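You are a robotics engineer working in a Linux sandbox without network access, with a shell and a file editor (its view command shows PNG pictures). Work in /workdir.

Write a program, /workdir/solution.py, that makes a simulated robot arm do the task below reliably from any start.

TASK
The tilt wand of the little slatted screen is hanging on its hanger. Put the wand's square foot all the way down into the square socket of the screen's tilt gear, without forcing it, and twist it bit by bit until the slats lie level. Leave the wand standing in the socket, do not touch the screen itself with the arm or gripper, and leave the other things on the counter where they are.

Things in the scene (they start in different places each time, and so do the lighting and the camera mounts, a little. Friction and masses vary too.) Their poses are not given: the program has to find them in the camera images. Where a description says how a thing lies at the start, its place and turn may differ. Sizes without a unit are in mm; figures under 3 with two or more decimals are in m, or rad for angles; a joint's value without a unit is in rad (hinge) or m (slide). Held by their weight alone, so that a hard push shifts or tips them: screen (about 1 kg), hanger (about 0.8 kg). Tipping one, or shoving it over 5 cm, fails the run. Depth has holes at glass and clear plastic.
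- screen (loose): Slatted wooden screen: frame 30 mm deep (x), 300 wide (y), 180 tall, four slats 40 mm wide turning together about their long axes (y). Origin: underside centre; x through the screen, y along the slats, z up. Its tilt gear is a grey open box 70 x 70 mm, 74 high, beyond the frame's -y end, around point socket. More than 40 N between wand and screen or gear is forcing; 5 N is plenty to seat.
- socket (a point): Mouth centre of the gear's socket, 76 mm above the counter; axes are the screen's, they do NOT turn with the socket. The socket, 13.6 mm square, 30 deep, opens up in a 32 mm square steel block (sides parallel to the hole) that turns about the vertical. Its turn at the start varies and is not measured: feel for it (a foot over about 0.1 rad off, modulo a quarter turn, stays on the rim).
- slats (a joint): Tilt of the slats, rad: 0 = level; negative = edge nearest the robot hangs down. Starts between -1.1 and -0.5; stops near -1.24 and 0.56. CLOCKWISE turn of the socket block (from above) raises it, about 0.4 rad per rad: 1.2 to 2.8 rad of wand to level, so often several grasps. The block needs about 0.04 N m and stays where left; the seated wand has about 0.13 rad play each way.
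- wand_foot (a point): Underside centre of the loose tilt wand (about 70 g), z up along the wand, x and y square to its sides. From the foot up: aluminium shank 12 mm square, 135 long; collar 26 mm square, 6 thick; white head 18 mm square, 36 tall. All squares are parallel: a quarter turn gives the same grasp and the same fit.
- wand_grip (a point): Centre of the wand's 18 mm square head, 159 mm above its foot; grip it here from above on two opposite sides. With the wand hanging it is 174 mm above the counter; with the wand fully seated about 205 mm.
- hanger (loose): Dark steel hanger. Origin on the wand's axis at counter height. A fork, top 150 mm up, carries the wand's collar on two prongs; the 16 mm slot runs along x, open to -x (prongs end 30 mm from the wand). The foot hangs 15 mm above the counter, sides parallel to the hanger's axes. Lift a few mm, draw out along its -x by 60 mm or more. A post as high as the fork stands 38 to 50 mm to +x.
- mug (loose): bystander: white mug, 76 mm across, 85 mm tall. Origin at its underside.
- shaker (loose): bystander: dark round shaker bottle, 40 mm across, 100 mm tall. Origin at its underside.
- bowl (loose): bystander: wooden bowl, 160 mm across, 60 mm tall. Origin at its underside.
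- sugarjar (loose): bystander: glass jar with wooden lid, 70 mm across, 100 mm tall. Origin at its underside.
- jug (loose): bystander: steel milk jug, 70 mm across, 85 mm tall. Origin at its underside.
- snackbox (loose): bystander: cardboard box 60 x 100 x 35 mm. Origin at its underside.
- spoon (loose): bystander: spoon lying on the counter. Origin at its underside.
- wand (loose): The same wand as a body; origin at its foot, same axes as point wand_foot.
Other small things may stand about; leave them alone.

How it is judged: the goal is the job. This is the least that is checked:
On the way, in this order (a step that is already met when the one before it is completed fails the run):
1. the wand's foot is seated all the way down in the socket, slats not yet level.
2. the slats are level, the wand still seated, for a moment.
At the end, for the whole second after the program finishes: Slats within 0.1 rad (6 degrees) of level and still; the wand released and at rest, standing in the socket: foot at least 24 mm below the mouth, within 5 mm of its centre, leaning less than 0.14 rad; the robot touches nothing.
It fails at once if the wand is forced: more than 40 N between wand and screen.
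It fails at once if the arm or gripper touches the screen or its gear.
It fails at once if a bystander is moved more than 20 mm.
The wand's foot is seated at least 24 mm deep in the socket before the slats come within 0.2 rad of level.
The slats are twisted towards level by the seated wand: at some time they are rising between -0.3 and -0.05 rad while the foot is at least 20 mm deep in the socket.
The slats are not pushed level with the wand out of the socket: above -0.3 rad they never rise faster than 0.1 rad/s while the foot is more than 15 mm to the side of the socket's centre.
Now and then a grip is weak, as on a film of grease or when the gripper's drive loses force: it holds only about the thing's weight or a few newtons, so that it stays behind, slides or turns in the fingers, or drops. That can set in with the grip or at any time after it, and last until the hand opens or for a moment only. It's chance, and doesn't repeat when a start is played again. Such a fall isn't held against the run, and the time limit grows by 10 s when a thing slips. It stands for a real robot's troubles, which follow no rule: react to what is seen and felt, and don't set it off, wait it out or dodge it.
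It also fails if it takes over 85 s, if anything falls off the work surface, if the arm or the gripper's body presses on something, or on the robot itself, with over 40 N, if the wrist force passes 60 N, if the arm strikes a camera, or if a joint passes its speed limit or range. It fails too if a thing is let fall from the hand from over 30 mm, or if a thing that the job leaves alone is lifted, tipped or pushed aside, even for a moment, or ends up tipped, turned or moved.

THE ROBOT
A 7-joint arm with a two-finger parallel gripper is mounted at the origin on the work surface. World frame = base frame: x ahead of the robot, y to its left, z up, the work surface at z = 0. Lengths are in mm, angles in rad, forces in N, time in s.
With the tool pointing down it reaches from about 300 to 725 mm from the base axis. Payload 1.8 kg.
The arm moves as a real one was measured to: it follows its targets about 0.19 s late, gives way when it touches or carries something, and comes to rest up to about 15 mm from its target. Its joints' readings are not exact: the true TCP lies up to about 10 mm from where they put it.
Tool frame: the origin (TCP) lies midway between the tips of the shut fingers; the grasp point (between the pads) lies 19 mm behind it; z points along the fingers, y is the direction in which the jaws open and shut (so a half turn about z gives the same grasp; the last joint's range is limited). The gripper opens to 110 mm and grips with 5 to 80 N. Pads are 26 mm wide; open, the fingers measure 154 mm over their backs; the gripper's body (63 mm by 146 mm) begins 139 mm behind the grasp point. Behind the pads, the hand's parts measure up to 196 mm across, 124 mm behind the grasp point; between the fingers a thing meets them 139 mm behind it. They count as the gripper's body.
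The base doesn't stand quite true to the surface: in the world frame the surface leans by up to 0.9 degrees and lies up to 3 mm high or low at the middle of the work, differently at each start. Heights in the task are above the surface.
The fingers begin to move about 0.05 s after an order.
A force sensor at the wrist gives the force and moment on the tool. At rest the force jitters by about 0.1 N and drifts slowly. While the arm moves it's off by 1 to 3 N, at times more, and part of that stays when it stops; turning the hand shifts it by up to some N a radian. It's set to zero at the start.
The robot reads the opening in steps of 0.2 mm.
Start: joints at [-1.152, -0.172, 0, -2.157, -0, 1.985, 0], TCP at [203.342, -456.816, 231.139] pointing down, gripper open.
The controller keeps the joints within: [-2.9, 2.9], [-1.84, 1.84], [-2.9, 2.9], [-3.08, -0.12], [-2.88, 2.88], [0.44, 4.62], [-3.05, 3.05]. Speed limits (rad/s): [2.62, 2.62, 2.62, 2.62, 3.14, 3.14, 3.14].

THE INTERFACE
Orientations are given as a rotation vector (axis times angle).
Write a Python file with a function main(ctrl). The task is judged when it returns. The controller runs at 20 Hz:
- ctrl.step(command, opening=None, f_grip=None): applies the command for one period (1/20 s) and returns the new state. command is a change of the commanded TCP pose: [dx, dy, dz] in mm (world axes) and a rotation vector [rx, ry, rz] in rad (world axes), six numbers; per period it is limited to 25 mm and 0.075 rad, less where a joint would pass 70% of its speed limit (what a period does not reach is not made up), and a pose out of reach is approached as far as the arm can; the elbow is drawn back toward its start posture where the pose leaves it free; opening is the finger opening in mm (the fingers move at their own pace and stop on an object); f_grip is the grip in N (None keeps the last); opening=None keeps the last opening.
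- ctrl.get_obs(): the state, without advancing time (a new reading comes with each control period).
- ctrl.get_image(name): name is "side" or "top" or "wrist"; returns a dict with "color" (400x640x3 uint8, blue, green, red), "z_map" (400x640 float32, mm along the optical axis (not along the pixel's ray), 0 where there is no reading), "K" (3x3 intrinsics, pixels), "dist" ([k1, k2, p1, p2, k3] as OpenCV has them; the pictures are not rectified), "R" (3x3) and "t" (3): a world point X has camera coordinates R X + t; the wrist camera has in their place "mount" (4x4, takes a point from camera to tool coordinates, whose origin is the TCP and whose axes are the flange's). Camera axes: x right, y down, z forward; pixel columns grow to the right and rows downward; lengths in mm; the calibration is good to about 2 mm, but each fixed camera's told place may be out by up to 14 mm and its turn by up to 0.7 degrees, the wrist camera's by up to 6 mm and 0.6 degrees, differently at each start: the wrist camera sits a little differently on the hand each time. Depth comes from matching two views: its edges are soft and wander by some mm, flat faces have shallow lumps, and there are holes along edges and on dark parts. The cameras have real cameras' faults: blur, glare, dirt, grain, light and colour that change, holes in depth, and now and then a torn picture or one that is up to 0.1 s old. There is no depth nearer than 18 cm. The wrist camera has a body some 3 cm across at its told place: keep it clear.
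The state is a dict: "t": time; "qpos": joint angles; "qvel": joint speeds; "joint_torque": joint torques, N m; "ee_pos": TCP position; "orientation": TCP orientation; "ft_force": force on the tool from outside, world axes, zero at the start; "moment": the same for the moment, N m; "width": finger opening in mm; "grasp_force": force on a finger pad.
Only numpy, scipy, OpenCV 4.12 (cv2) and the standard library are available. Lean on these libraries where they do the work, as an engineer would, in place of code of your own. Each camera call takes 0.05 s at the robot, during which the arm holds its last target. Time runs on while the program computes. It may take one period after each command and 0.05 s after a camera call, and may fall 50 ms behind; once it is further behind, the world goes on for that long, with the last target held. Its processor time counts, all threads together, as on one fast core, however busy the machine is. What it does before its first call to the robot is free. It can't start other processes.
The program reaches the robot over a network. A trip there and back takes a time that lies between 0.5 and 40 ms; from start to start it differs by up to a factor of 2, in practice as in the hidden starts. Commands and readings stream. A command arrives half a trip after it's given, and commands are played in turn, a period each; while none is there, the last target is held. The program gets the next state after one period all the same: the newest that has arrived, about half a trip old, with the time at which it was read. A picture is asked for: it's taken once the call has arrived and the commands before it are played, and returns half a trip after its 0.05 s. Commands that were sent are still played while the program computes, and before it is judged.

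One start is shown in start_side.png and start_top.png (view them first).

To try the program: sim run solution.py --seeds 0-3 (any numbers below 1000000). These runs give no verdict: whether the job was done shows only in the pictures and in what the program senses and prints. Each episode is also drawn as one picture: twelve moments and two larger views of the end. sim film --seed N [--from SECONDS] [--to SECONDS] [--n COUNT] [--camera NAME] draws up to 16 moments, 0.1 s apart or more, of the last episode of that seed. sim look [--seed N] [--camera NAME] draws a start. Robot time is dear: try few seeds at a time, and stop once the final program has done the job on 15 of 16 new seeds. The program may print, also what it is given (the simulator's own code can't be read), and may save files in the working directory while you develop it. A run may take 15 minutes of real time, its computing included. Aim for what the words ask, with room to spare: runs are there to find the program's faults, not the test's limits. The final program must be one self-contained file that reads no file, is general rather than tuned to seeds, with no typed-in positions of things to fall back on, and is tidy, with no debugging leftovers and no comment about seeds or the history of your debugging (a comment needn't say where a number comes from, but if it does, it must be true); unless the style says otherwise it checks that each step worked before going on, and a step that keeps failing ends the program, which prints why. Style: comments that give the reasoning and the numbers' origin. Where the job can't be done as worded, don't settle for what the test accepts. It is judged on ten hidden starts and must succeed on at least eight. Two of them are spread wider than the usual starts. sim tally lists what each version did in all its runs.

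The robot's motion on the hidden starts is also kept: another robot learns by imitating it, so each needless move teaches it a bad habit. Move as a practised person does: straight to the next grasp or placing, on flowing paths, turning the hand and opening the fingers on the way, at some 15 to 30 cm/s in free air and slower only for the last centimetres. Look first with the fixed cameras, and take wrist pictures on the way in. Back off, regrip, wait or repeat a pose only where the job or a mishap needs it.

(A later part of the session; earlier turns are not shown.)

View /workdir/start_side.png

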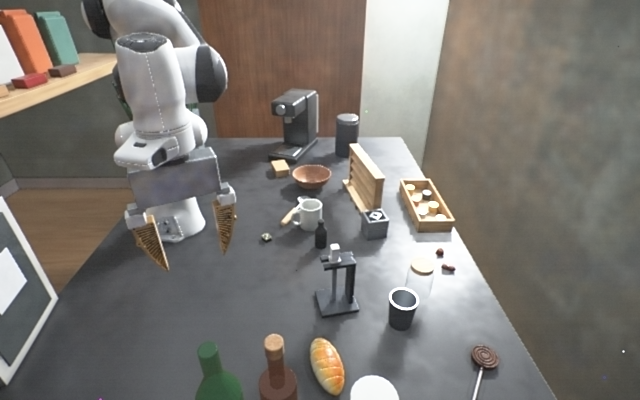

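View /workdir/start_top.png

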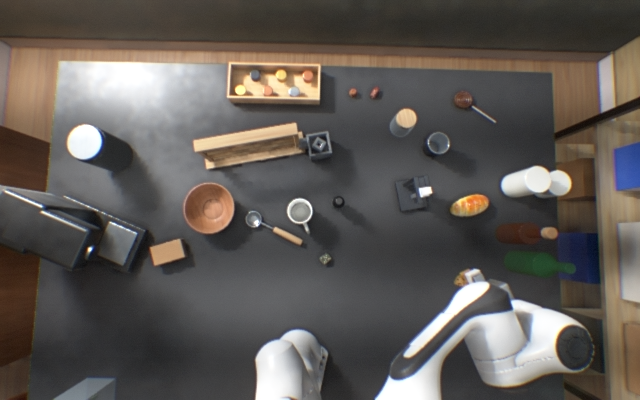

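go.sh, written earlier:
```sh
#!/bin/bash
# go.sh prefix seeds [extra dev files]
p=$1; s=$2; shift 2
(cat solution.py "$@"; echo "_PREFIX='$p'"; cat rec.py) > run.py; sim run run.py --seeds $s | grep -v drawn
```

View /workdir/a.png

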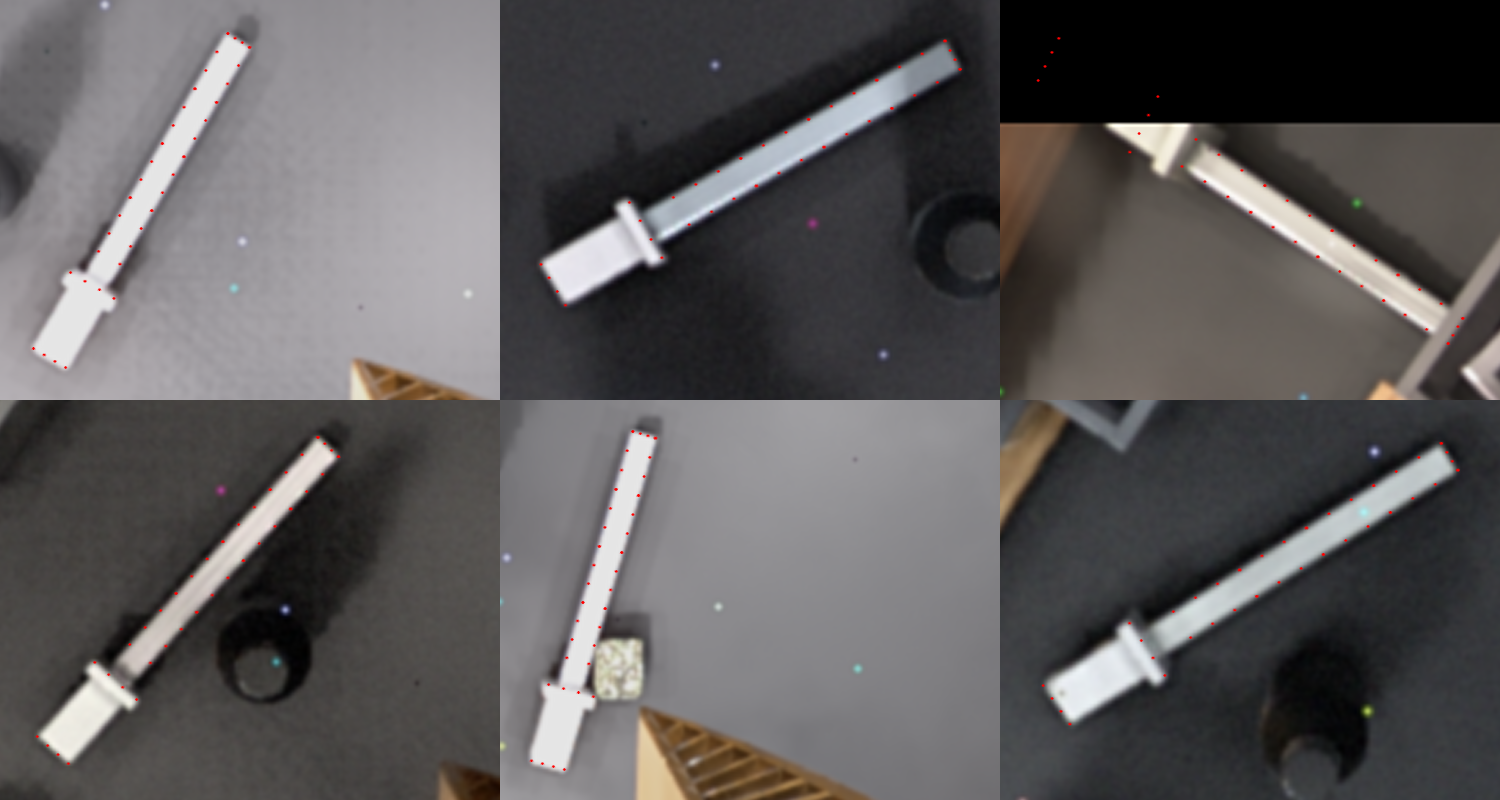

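```bash
cd /workdir && wc -l solution.py && sed -n 1,520p solution.py
```

```bash
cd /workdir && sed -n 520,1000p solution.py
```

```bash
cd /workdir && sed -n 1000,1600p solution.py; cat go.sh rec.py drop.py truth.py
```

```text
1174 solution.py
"""Take the tilt wand off its hanger, seat it in the screen's gear and twist the slats level.

1. The top camera gives the hanger and the screen to a few centimetres.
2. The wrist camera refines this on the way in: depth for a first guess, colour edges for
   the last millimetre. Foot and socket are measured in the same camera, so the errors of its
   mount and of the joint readings cancel. That matters, as the fit has 0.8 mm to spare.
3. The carry passes in front of the screen, where the wrist camera reads the slats' tilt.
4. The wand is seated by feel and twisted until the socket block has made the turn that this
   tilt calls for. The last joint's range is enough for that in one grasp.
5. The hand withdraws to the front of the screen and reads the slats again. It grasps again
   only if they are not level.
A weak grip is renewed where the wand is supported; a dropped wand is sought and picked up.

Lengths are in mm, angles in rad, forces in N. Sizes are from the task description, except
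those marked "measured", which are from wrist camera pictures of the things.
"""
import cv2
import numpy as np
from scipy.ndimage import gaussian_filter1d
from scipy.spatial.transform import Rotation as Rot

cv2.setNumThreads(1)    # processor time counts over all threads, so more of them gain nothing

DT = 0.05
QUARTER = np.pi / 2

# The wand, as heights over its foot, and its weight (70 g).
COLLAR, HEAD, WAND_TOP, WAND_WEIGHT = 135, 141, 177, 0.7
# Heights over the counter: the foot on the hanger, the socket's mouth, the foot when seated.
HANGING, MOUTH, SEATED = 15, 76, 46
SOCKET_AT = np.array([-30.0, -210.0])   # in the screen's frame (measured)
RATIO, PLAY = 0.4, 0.13                 # slat tilt per turn of the block; the wand's play in it
LEVEL = 0.05        # half the 0.1 allowed; the rest covers the reading, good to about 0.02

GRIP_DEPTH = 29     # of the 36 mm head; keeps the fingertips 7 mm clear of the collar
GRIP_FORCE, FULL_FORCE = 40, 80
# Foot heights for carrying: 25 mm over the tallest bystander (100) and over the fork (150).
OVER_CLUTTER, OVER_FORK = 125, 175
# With this yaw of the hand against the screen, the wide side of the wrist camera's picture
# runs along the slats and the fingers do not hide them.
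VIEW_YAW = -1.0
# Angle between fingers and wand when it is picked off the counter. The hand then leans 0.96
# at the counter, where its body clears by 80 mm, and 0.56 at the socket.
SLANT = 0.56


class Failure(Exception):
    """A step keeps failing; the program ends."""


class Lost(Exception):
    """The wand is not in the fingers or not where it was put; it has to be sought."""


# ---------------------------------------------------------------------------- geometry

def wrap(angle, period=QUARTER):
    """The equivalent angle nearest zero; by default for a square's symmetry."""
    return (angle + period / 2) % period - period / 2


def heading(yaw):
    return np.array([np.cos(yaw), np.sin(yaw)])


def bearing(point):
    return np.arctan2(point[1], point[0])


def frame(matrix, origin):
    T = np.eye(4)
    T[:3, :3], T[:3, 3] = matrix, origin
    return T


def planar(x, y, yaw, z=0.0):
    c, s = np.cos(yaw), np.sin(yaw)
    return frame([[c, -s, 0], [s, c, 0], [0, 0, 1]], [x, y, z])


def apply(T, points):
    return np.asarray(points) @ T[:3, :3].T + T[:3, 3]


def within(T, points):
    """The points in the coordinates of frame T."""
    return (np.asarray(points) - T[:3, 3]) @ T[:3, :3]


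def lean(up):
    """The shortest rotation that takes the z axis to the direction `up`."""
    axis = np.array([-up[1], up[0], 0.0])
    size = np.linalg.norm(axis)
    return Rot.from_rotvec(axis * np.arctan2(size, up[2]) / max(size, 1e-12))


# A hand pose is [x, y, z, yaw, lean about x, lean about y]. Such poses can be added and
# blended, and the unwrapped yaw tells which way round the last joint has to go.

def rotation(pose):
    return Rot.from_rotvec([pose[4], pose[5], 0]) * Rot.from_euler("xz", [np.pi, pose[3]])


def as_pose(T, yaw_near):
    tilt = lean(-T[:3, 2])
    yaw = yaw_near + wrap(bearing(tilt.inv().apply(T[:3, 0])) - yaw_near, 2 * np.pi)
    return np.r_[T[:3, 3], yaw, tilt.as_rotvec()[:2]]


def difference(a, b):
    """Shift and rotation vector from a to b, each a (position, Rotation) pair."""
    return np.r_[b[0] - a[0], (b[1] * a[1].inv()).as_rotvec()]


def line(a, b, pieces=1):
    knots = np.linspace(a, b, pieces + 1)
    return np.stack([knots[:-1], knots[1:]], axis=1)


def square(side, z, pieces=2):
    corners = np.c_[np.array([[-1, -1], [1, -1], [1, 1], [-1, 1]]) * side / 2, [z] * 4]
    return np.vstack([line(a, b, pieces) for a, b in zip(corners, np.roll(corners, -1, axis=0))])


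def long_axis(points):
    """Centre, length, width and direction of the smallest rectangle round the points."""
    centre, (a, b), angle = cv2.minAreaRect(np.ascontiguousarray(points[:, :2], np.float32))
    if b > a:
        a, b, angle = b, a, angle + 90
    return np.array(centre), a, b, np.radians(angle)


def upright_grip(top, collar_x, foot_x, foot_y, yaw):
    """The wand's frame in the tool's, gripped from above; `top` is its upper end on tool z.

    The fingers centre the head, so the collar has no offset along y.
    """
    foot = np.array([foot_x, foot_y, top + WAND_TOP])
    down = foot - [collar_x, 0, top + WAND_TOP - HEAD]
    return frame((lean(down) * Rot.from_euler("xz", [np.pi, yaw])).as_matrix(), foot)


def slanted_grip():
    """The wand's frame in the tool's, gripped at SLANT with the foot toward the camera.

    The TCP is 11 mm past the collar and 1.5 mm above the wand's axis, which keeps the pads'
    corners (13 mm out) 4 mm off both the collar and the counter.
    """
    R = Rot.from_euler("xy", [np.pi, SLANT]).as_matrix()
    return frame(R, -R @ [1.5, 0, HEAD + 11])


def lying(x, y, yaw):
    """The frame of a wand that lies with its collar at x, y and its foot toward yaw.

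    It rests on the collar (13 mm from the axis) and on the foot's edge (6 mm).
    """
    R = Rot.from_euler("y", np.arcsin(7 / COLLAR) - QUARTER).as_matrix()
    return planar(x, y, yaw) @ frame(R, [0, 0, 13] - R @ [0, 0, COLLAR])


# ---------------------------------------------------------------------------- the arm

# Modified Denavit-Hartenberg table (a, d, twist in quarter turns) of a Franka arm, and the
# distances of flange and TCP from the last joint. They reproduce this robot's TCP readings.
DH = [(0, 333, 0), (0, 0, -1), (0, 316, 1), (82.5, 0, 1), (-82.5, 384, -1), (0, 0, 1), (88, 0, 1)]
FLANGE, TCP = 107.0, 348.3
# The servo acts as springs and dampers, one set at the joints and one at the flange. These
# values (SI units) reproduce its logged joint torques. The inertia is a rough estimate.
STIFFNESS = np.diag([40.0, 30, 50, 25, 35, 25, 10]), np.diag([400.0] * 3 + [15] * 3)
DAMPING = np.diag([4.0, 6, 5, 5, 3, 2, 1]), np.diag([37.0] * 3 + [2] * 3)
INERTIA = np.diag([0.2, 0.4, 0.2, 0.1, 0.1, 0.1, 0.08]), np.diag([4.0] * 3 + [0.02] * 3)
# From the same logs: about 95% of each joint's dry friction and its steady load (N m), and the
# rate (1/s) at which the controller draws the elbow back. That pull keeps joints 1 and 3
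# creeping against each other; cancelling their friction as well would make them hunt.
FRICTION = np.array([0, 1.2, 0, 1.0, 1.16, 0.62, 0.38])
SAG = np.array([0, -1.0, 0, 0.58, 0, 0.05, 0])
ELBOW_PULL = 0.74
# Joint error that builds up the full friction torque in one period. These and the gains in
# Arm.tick were tuned on a simulation of that servo model.
REVERSAL = np.array([1, 3, 1, 3, 8, 3, 1]) / 1000
# Cruising speeds; the turn rate stays under the controller's 1.5 rad/s.
SPEED, TURN_RATE = 270.0, 1.25


def jacobians(q):
    """Jacobians of the TCP (in mm) and of the flange (in m)."""
    T, axes, origins = np.eye(4), [], []
    for (a, d, twist), angle in zip(DH, q):
        ca, sa, c, s = 1 - abs(twist), twist, np.cos(angle), np.sin(angle)
        T = T @ [[c, -s, 0, a], [s * ca, c * ca, -sa, -sa * d], [s * sa, c * sa, ca, ca * d], [0, 0, 0, 1]]
        axes.append(T[:3, 2])
        origins.append(T[:3, 3])
    axes, origins = np.array(axes), np.array(origins)
    return [np.vstack([np.cross(axes, origins[-1] + reach * axes[-1] - origins).T / unit, axes.T])
            for reach, unit in ((TCP, 1), (FLANGE, 1000))]


class Arm:
    """Moves the hand along a sum of smooth strokes.

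    A new stroke can start before the last has ended, so corners are rounded and corrections
    blend in without a stop. Joint friction alone would leave the hand several mm short, so the
    command leads the path by what the servo's springs need to supply the expected torques.
    """

    def __init__(self, ctrl):
        self.ctrl, self.obs = ctrl, ctrl.get_obs()
        self.goal = as_pose(self.hand, 0.0)
        self.ref, self.rate, self.strokes = self.goal.copy(), np.zeros(6), []
        self.sent = self.ref[:3], rotation(self.ref)
        self.trail = [self.sent] * 3    # the readings follow the led path two periods late
        self.sliding, self.trim = np.zeros(7), np.zeros(7)
        self.opening, self.force = None, GRIP_FORCE
        self.stiff = True               # False: no feedback, so that the socket guides the hand
        self.holding = self.weak = False

    @property
    def hand(self):
        return frame(Rot.from_rotvec(self.obs["orientation"]).as_matrix(), self.obs["ee_pos"])

    @property
    def left(self):
        """Seconds until the last stroke ends."""
        return max([cruise + ramp - done for _, done, cruise, ramp in self.strokes], default=0.0)

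    def aim(self, goal, least):
        """Add a stroke to a new goal pose that takes at least `least` seconds."""
        change = goal - self.goal
        cruise = max(least / 2, least - 0.6,
                     np.linalg.norm(change[:3]) / SPEED, np.linalg.norm(change[3:]) / TURN_RATE)
        self.strokes.append((change, 0.0, cruise, min(cruise, 0.6)))
        self.goal = np.array(goal, float)

    def shift(self, offset, least):
        self.aim(self.goal + np.r_[offset, 0, 0, 0], least)

    def brake(self, seconds):
        """Replace all strokes by one that slows down from the present speed."""
        change = self.rate * seconds
        self.strokes, self.goal = [(change, seconds, seconds, seconds)], self.ref + change / 2

    def planned(self, ahead):
        """The path's pose `ahead` seconds from now. A stroke ramps up, cruises, ramps down."""
        def covered(u):     # integral of a smoothstep that rises from 0 to 1 as u does
            return u - 0.5 if u > 1 else max(u, 0) ** 3 * (1 - u / 2)

        pose = self.goal.copy()
        for change, done, cruise, ramp in self.strokes:
            t = done + ahead
            pose -= change * (1 - (covered(t / ramp) - covered((t - cruise) / ramp)) * ramp / cruise)
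        return pose

    def tick(self):
        """Advance by one control period."""
        self.ref, following = self.planned(DT), self.planned(2 * DT)
        self.rate = (following - self.ref) / DT
        self.strokes = [(change, done + DT, cruise, ramp) for change, done, cruise, ramp in self.strokes
                        if done + DT < cruise + ramp - 1e-6]
        wanted = self.ref[:3], rotation(self.ref)

        q = self.obs["qpos"]
        J, J_flange = jacobians(q)
        K, D, M = (joint + J_flange.T @ tool @ J_flange for joint, tool in (STIFFNESS, DAMPING, INERTIA))
        inverse = np.linalg.pinv(J)
        before = inverse @ difference(self.trail[-1], wanted) / DT
        after = inverse @ difference(wanted, (following[:3], rotation(following))) / DT
        speed = (before + after) / 2
        creep = -ELBOW_PULL * q[2] * (np.eye(7) - inverse @ J)[2]
        actual = self.obs["ee_pos"], Rot.from_rotvec(self.obs["orientation"])
        error = inverse @ difference(actual, self.trail[0]) * self.stiff

        # Friction opposes the way each joint has to go. A slow integral takes up what the model
        # misses; it pauses in fast motion, whose lag says nothing about steady loads.
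        self.sliding = np.clip(self.sliding + (0.3 * (speed + creep) + error) / REVERSAL, -1, 1)
        calm = 1 / (1 + (np.abs(speed[:6]).max() / 0.1) ** 2)
        self.trim = self.trim + 2.5 * DT * calm * K @ error * min(1, 0.003 / (np.abs(error).max() + 1e-9))
        torque = D @ speed + M @ (after - before) / DT + FRICTION * self.sliding + SAG + self.trim
        torque += J_flange[2] * WAND_WEIGHT * (self.holding and self.stiff)
        lead = J @ np.linalg.solve(K, torque)

        # Stay under the controller's limits per period (25 mm, 0.075 rad, 0.092 rad per joint):
        # what it cut off would be missing from the record of the commanded pose.
        step = difference(self.sent, (wanted[0] + lead[:3], Rot.from_rotvec(lead[3:]) * wanted[1]))
        step /= max(1, np.linalg.norm(step[:3]) / 24, np.linalg.norm(step[3:]) / 0.074,
                    np.abs(inverse @ step).max() / 0.085)
        self.obs = self.ctrl.step(step, opening=self.opening, f_grip=self.force)
        self.sent = self.sent[0] + step[:3], Rot.from_rotvec(step[3:]) * self.sent[1]
        self.trail = self.trail[1:] + [wanted]

        if self.holding:
            if self.obs["width"] < 5:   # far under the 12 mm shank
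                raise Lost("the wand has left the fingers")
            self.weak |= self.obs["grasp_force"] < 0.7 * GRIP_FORCE

    def run(self, left=0.0):
        """Follow the path until only `left` seconds of it remain."""
        while self.left > left + 1e-6:
            self.tick()

    def wait(self, seconds):
        for _ in range(round(seconds / DT)):
            self.tick()

    def picture(self, name):
        """A picture and the hand's frame at that time, 55 ms (measured) before the next reading."""
        before, t = self.hand, self.obs["t"]
        image = self.ctrl.get_image(name)
        self.obs = self.ctrl.get_obs()
        self.trail = self.trail[1:] + self.trail[-1:]
        share = np.clip(1 - 0.055 / max(self.obs["t"] - t, DT), 0, 1)
        move = np.linalg.inv(before) @ self.hand
        turn = Rot.from_rotvec(share * Rot.from_matrix(move[:3, :3]).as_rotvec())
        return image, before @ frame(turn.as_matrix(), share * move[:3, 3])


# ---------------------------------------------------------------------------- seeing

class View:
    """One picture. A `pose` argument is the camera's frame in the coordinates wanted."""

    rays = {}   # undistorted ray of each pixel, per camera

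    def __init__(self, image, pose):
        self.K, self.dist, self.pose = image["K"], image["dist"], pose
        depth = image["z_map"]
        key = self.K.tobytes()
        if key not in self.rays:
            h, w = depth.shape
            grid = np.dstack(np.meshgrid(np.arange(w), np.arange(h))).astype(np.float32)
            xy = cv2.undistortPoints(grid.reshape(-1, 1, 2), self.K, self.dist)
            self.rays[key] = np.dstack([xy.reshape(h, w, 2), np.ones((h, w), np.float32)])
        self.cloud, self.valid = self.rays[key] * depth[..., None], depth > 0
        self.color = cv2.GaussianBlur(image["color"].astype(np.float32), (0, 0), 0.7)
        self.clear = np.ones(depth.shape, np.uint8)     # 0 where fingers or held wand are
        self.counter = self.above = None

    def points(self, pose, step=1, masked=True):
        keep = self.valid & (self.clear > 0) if masked else self.valid
        P = cv2.transform(self.cloud[::step, ::step], pose[:3])
        return P.reshape(-1, 3).compress(keep[::step, ::step].ravel(), axis=0)

    def project(self, pose, points):
        C = within(pose, points)
        uv = cv2.projectPoints(C.reshape(-1, 3), np.zeros(3), np.zeros(3), self.K, self.dist)[0]
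        return uv.reshape(*C.shape[:-1], 2)

    def hide(self, pose, corners):
        cv2.fillConvexPoly(self.clear, cv2.convexHull(self.project(pose, corners).astype(np.int32)), 0)

    def find_counter(self):
        """Fit the counter's plane, as the known heights of things are heights above it.

        Sets `counter`, its frame in the world, and `above`, the camera's frame in that frame.
        """
        P = self.points(self.pose, 5)
        P = P[(np.abs(P[:, 2]) < 45) & (np.hypot(P[:, 0], P[:, 1]) < 900)]
        if len(P) < 300:
            return False
        A = np.c_[P[:, :2], np.ones(len(P))]
        plane = np.array([0, 0, np.percentile(P[:, 2], 35)])    # clutter only lies above it
        for tolerance in (15, 8, 4, 2.5, 2.5):
            near = np.abs(A @ plane - P[:, 2]) < tolerance
            plane = np.linalg.lstsq(A[near], P[near, 2], rcond=None)[0]
        self.counter = frame(lean([-plane[0], -plane[1], 1]).as_matrix(), [0, 0, plane[2]])
        self.above = np.linalg.inv(self.counter) @ self.pose
        return True


def fit_edges(views, pose, model, guess, spans, masked=True):
    """Find the parameters, within guess +- spans, that lay model(*parameters) on colour edges.

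    The model gives straight segments. Contrast is averaged along each one, which beats the
    grain of dark pictures; its sign is ignored and its square root taken, so that no change of
    light and no single glint decides. Several views of a thing fixed to the hand add up.
    Returns the parameters and the sharpness: the score over that of misplaced segments.
    """
    view = views[-1]
    x, spans = np.array(guess, float), np.array(spans, float)
    along = np.linspace(0.1, 0.9, 10)[:, None, None]
    steps = np.linspace(-1, 1, 15 if len(x) < 4 else 9)
    grid = np.stack(np.meshgrid(*[steps] * len(x)), axis=-1).reshape(-1, len(x)).astype(np.float32)
    backgrounds = []
    for scale in (1, 0.3, 0.1):     # each grid covers one cell of the last
        uv = view.project(pose, np.array([model(*t) for t in np.vstack([x, x + np.diag(spans * scale)])]))
        a, b = uv[0, :, 0], uv[0, :, 1]
        length = np.linalg.norm(b - a, axis=1)
        normal = (b - a)[:, ::-1] * [1, -1] / length[:, None]
        # How far each parameter moves each segment sideways, in quarter pixels.
        shift = 4 * ((uv[1:] - uv[0]).mean(axis=2) * normal).sum(axis=2)
        half = int(np.abs(shift).sum(axis=0).max()) + 8
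        centres = a + along * (b - a)
        taps = np.float32(centres[:, :, None] + np.arange(-half, half + 1)[:, None] / 4 * normal[:, None])
        merit = 0
        for v in views:
            strip = cv2.remap(v.color, taps.reshape(-1, 2 * half + 1, 2), None, cv2.INTER_LINEAR)
            profile = strip.reshape(*taps.shape[:3], 3).mean(axis=0)
            merit += np.sqrt(np.linalg.norm(profile[:, 4:] - profile[:, :-4], axis=2))
        if masked:
            length *= cv2.remap(view.clear, np.float32(centres), None, cv2.INTER_NEAREST).all(axis=0)
        merit *= length[:, None]
        columns = grid @ np.float32(shift) + np.float32(half - 2)
        low = columns.astype(int)
        part = columns - low
        low += np.arange(len(a)) * merit.shape[1]
        score = (merit.take(low) * (1 - part) + merit.take(low + 1) * part).sum(axis=1)
        x = x + grid[score.argmax()] * spans * scale
        backgrounds.append(np.median(merit, axis=1).sum())
    return x, score.max() / max(backgrounds[0], 1e-6)


def survey(view):
    """From the top camera: hanger (x, y, yaw up to a half turn) and socket (x, y, screen yaw).

    Among the things 130 to 215 mm tall they are told by length, width, median and greatest
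    height. The expected values are their sizes as this camera's blurred depth shows them.
    """
    P = cv2.transform(view.cloud, view.above[:3])
    tall = view.valid & (P[..., 2] > 130) & (P[..., 2] < 215)
    _, labels, stats, _ = cv2.connectedComponentsWithStats(
        cv2.morphologyEx(np.uint8(tall), cv2.MORPH_CLOSE, np.ones((3, 3), np.uint8)))
    labels, P = labels[tall], P[tall]
    hangers, screens = [], []
    for label in np.flatnonzero(stats[1:, cv2.CC_STAT_AREA] > 80) + 1:
        Q = P[labels == label]
        centre, length, width, angle = long_axis(Q)
        if not 250 < np.linalg.norm(centre) < 900:
            continue
        middle, high, top = np.percentile(Q[:, 2], [50, 88, 98])
        size = np.array([length, width, middle, top])
        head = Q[Q[:, 2] >= high, :2].mean(axis=0)
        hangers.append((np.linalg.norm((size - [74, 42, 151, 188]) / [10, 8, 6, 8]), np.r_[head, angle]))
        centre, _, _, angle = long_axis(Q[Q[:, 2] >= middle - 8])   # a screen's top rail
        screens.append((np.linalg.norm((size - [307, 46, 175, 184]) / [15, 12, 6, 8]),
                        np.r_[centre, wrap(angle - QUARTER, np.pi)]))
    if not hangers:
        return None
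    (misfit_h, hanger), (misfit_s, screen) = (min(found, key=lambda f: f[0]) for found in (hangers, screens))
    if max(misfit_h, misfit_s) > 4:     # the right things score about 1, the others 5 or more
        return None
    return hanger, np.r_[apply(planar(*screen), [*SOCKET_AT, 0])[:2], screen[2]]


def mount_error(view, mount, width):
    """How far from their true place the told mount puts the open fingers (pads 26 mm wide)."""
    P = view.points(mount)
    P = P[(P[:, 2] < -12) & (np.abs(P[:, 0]) < 25) & (np.abs(np.abs(P[:, 1]) - width / 2) < 30)]
    left, right = P[P[:, 1] < 0], P[P[:, 1] > 0]
    if min(len(left), len(right)) < 100:
        return None
    # The percentiles pick the right finger's front face and the two pads.
    guess = [np.percentile(right[:, 0], 70) - 13,
             (np.percentile(left[:, 1], 70) + np.percentile(right[:, 1], 10)) / 2, 0]
    edges = np.vstack([line([x0, y, z0], [x1, y, z1], 2) for y in (-width / 2, width / 2)
                       for x0, z0, x1, z1 in ((-12, 0, 12, 0), (-13, -2, -13, -30), (13, -2, 13, -30))])
    error, sharpness = fit_edges([view], mount, lambda *d: edges + d, guess, [3, 3, 7])
    return error if sharpness > 1.8 else None


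def find_head(P, near, foot_height, reach):
    """Centre of the head's top face, for an upright wand with its foot at that height."""
    top = P[np.abs(P[:, 2] - foot_height - WAND_TOP) < 4, :2]
    top = top[np.linalg.norm(top - near[:2], axis=1) < reach]
    if len(top) < 30:
        return None
    top = top[np.linalg.norm(top - np.median(top, axis=0), axis=1) < 16]
    return top.mean(axis=0) if len(top) >= 30 else None


def locate_standing(view, gear):
    """x, y of the head of a wand that stands all the way down in the socket."""
    return find_head(view.points(view.above), gear, SEATED, 30)


def locate_hanging(view, near):
    """x, y of the hanging wand and the hanger's yaw. The fork is 80 x 44 mm (measured)."""
    P = view.points(view.above, 2)
    P = P[P[:, 2] > 140]
    head = find_head(P, near, HANGING, 60)
    if head is None:
        return None
    fork = P[np.abs(P[:, 2] - 150) < 4, :2] - head
    fork = fork[np.linalg.norm(fork, axis=1) < 85]
    if len(fork) < 100:
        return None
    # The right yaw puts the fork's points inside its outline and none in the open slot.
    yaws = np.arange(-np.pi, np.pi, 0.03)
    x, y = fork @ heading(yaws), np.abs(fork @ heading(yaws + QUARTER))
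    inside = np.clip(np.minimum(22 - y, 40 - np.abs(x - 10)), -3, 3) - 6 * ((x < -14) & (y < 6))
    edges = np.vstack([line([-30, -22, 150], [50, -22, 150], 4), line([-30, 22, 150], [50, 22, 150], 4),
                       square(26, HANGING + HEAD), square(18, HANGING + WAND_TOP)])
    guess = [*head, yaws[inside.sum(axis=0).argmax()]]
    return fit_edges([view], view.above, lambda *p: apply(planar(*p), edges), guess, [3, 3, 0.09])[0]


BLOCK_EDGES = np.vstack([square(32, MOUTH, 3), square(13.6, MOUTH, 1)])
BOX_EDGES = np.vstack([square(70, 74, 3), square(58, 74, 3)])   # walls 6 mm (measured)


def locate_gear(view, near):
    """x, y of the socket, the screen's yaw, and the block's yaw up to a quarter turn."""
    P = within(planar(*near[:3]), view.points(view.above, 2))
    P = P[(np.abs(P[:, :2]) < 80).all(axis=1)]
    tops, floor = P[np.abs(P[:, 2] - 75) < 6, :2], P[P[:, 2] < 55, :2]
    if len(tops) < 100:
        return None
    # On a 2 mm map the gear is a high square rim round a high ring, with a moat between them.
    tops_map, floor_map = (np.histogram2d(*Q.T, bins=80, range=[[-80, 80]] * 2)[0] for Q in (tops, floor))
    r = np.abs(np.arange(-40, 41, 2))
    ring, radius = np.maximum.outer(r, r), np.hypot.outer(r, r)
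    template = (1.0 * (((ring > 29) & (ring < 35)) | ((radius > 9) & (radius < 16)))
                - ((radius > 22) & (ring < 27)) - 0.5 * (ring > 37))
    match = cv2.matchTemplate(np.float32(tops_map - 0.5 * floor_map), np.float32(template), cv2.TM_CCOEFF_NORMED)
    if match.max() < 0.25:      # the gear scores about 0.5
        return None
    centre = (np.array(np.unravel_index(match.argmax(), match.shape)) - 19.5) * 2
    # Only the block's corners reach 16 to 23 mm out: their fourfold mean direction gives its turn.
    corners = (tops - centre) @ [1, 1j]
    corners = corners[(np.abs(corners) > 15) & (np.abs(corners) < 23)]
    turn = np.angle(-np.sum((corners / np.abs(corners)) ** 4)) / 4
```

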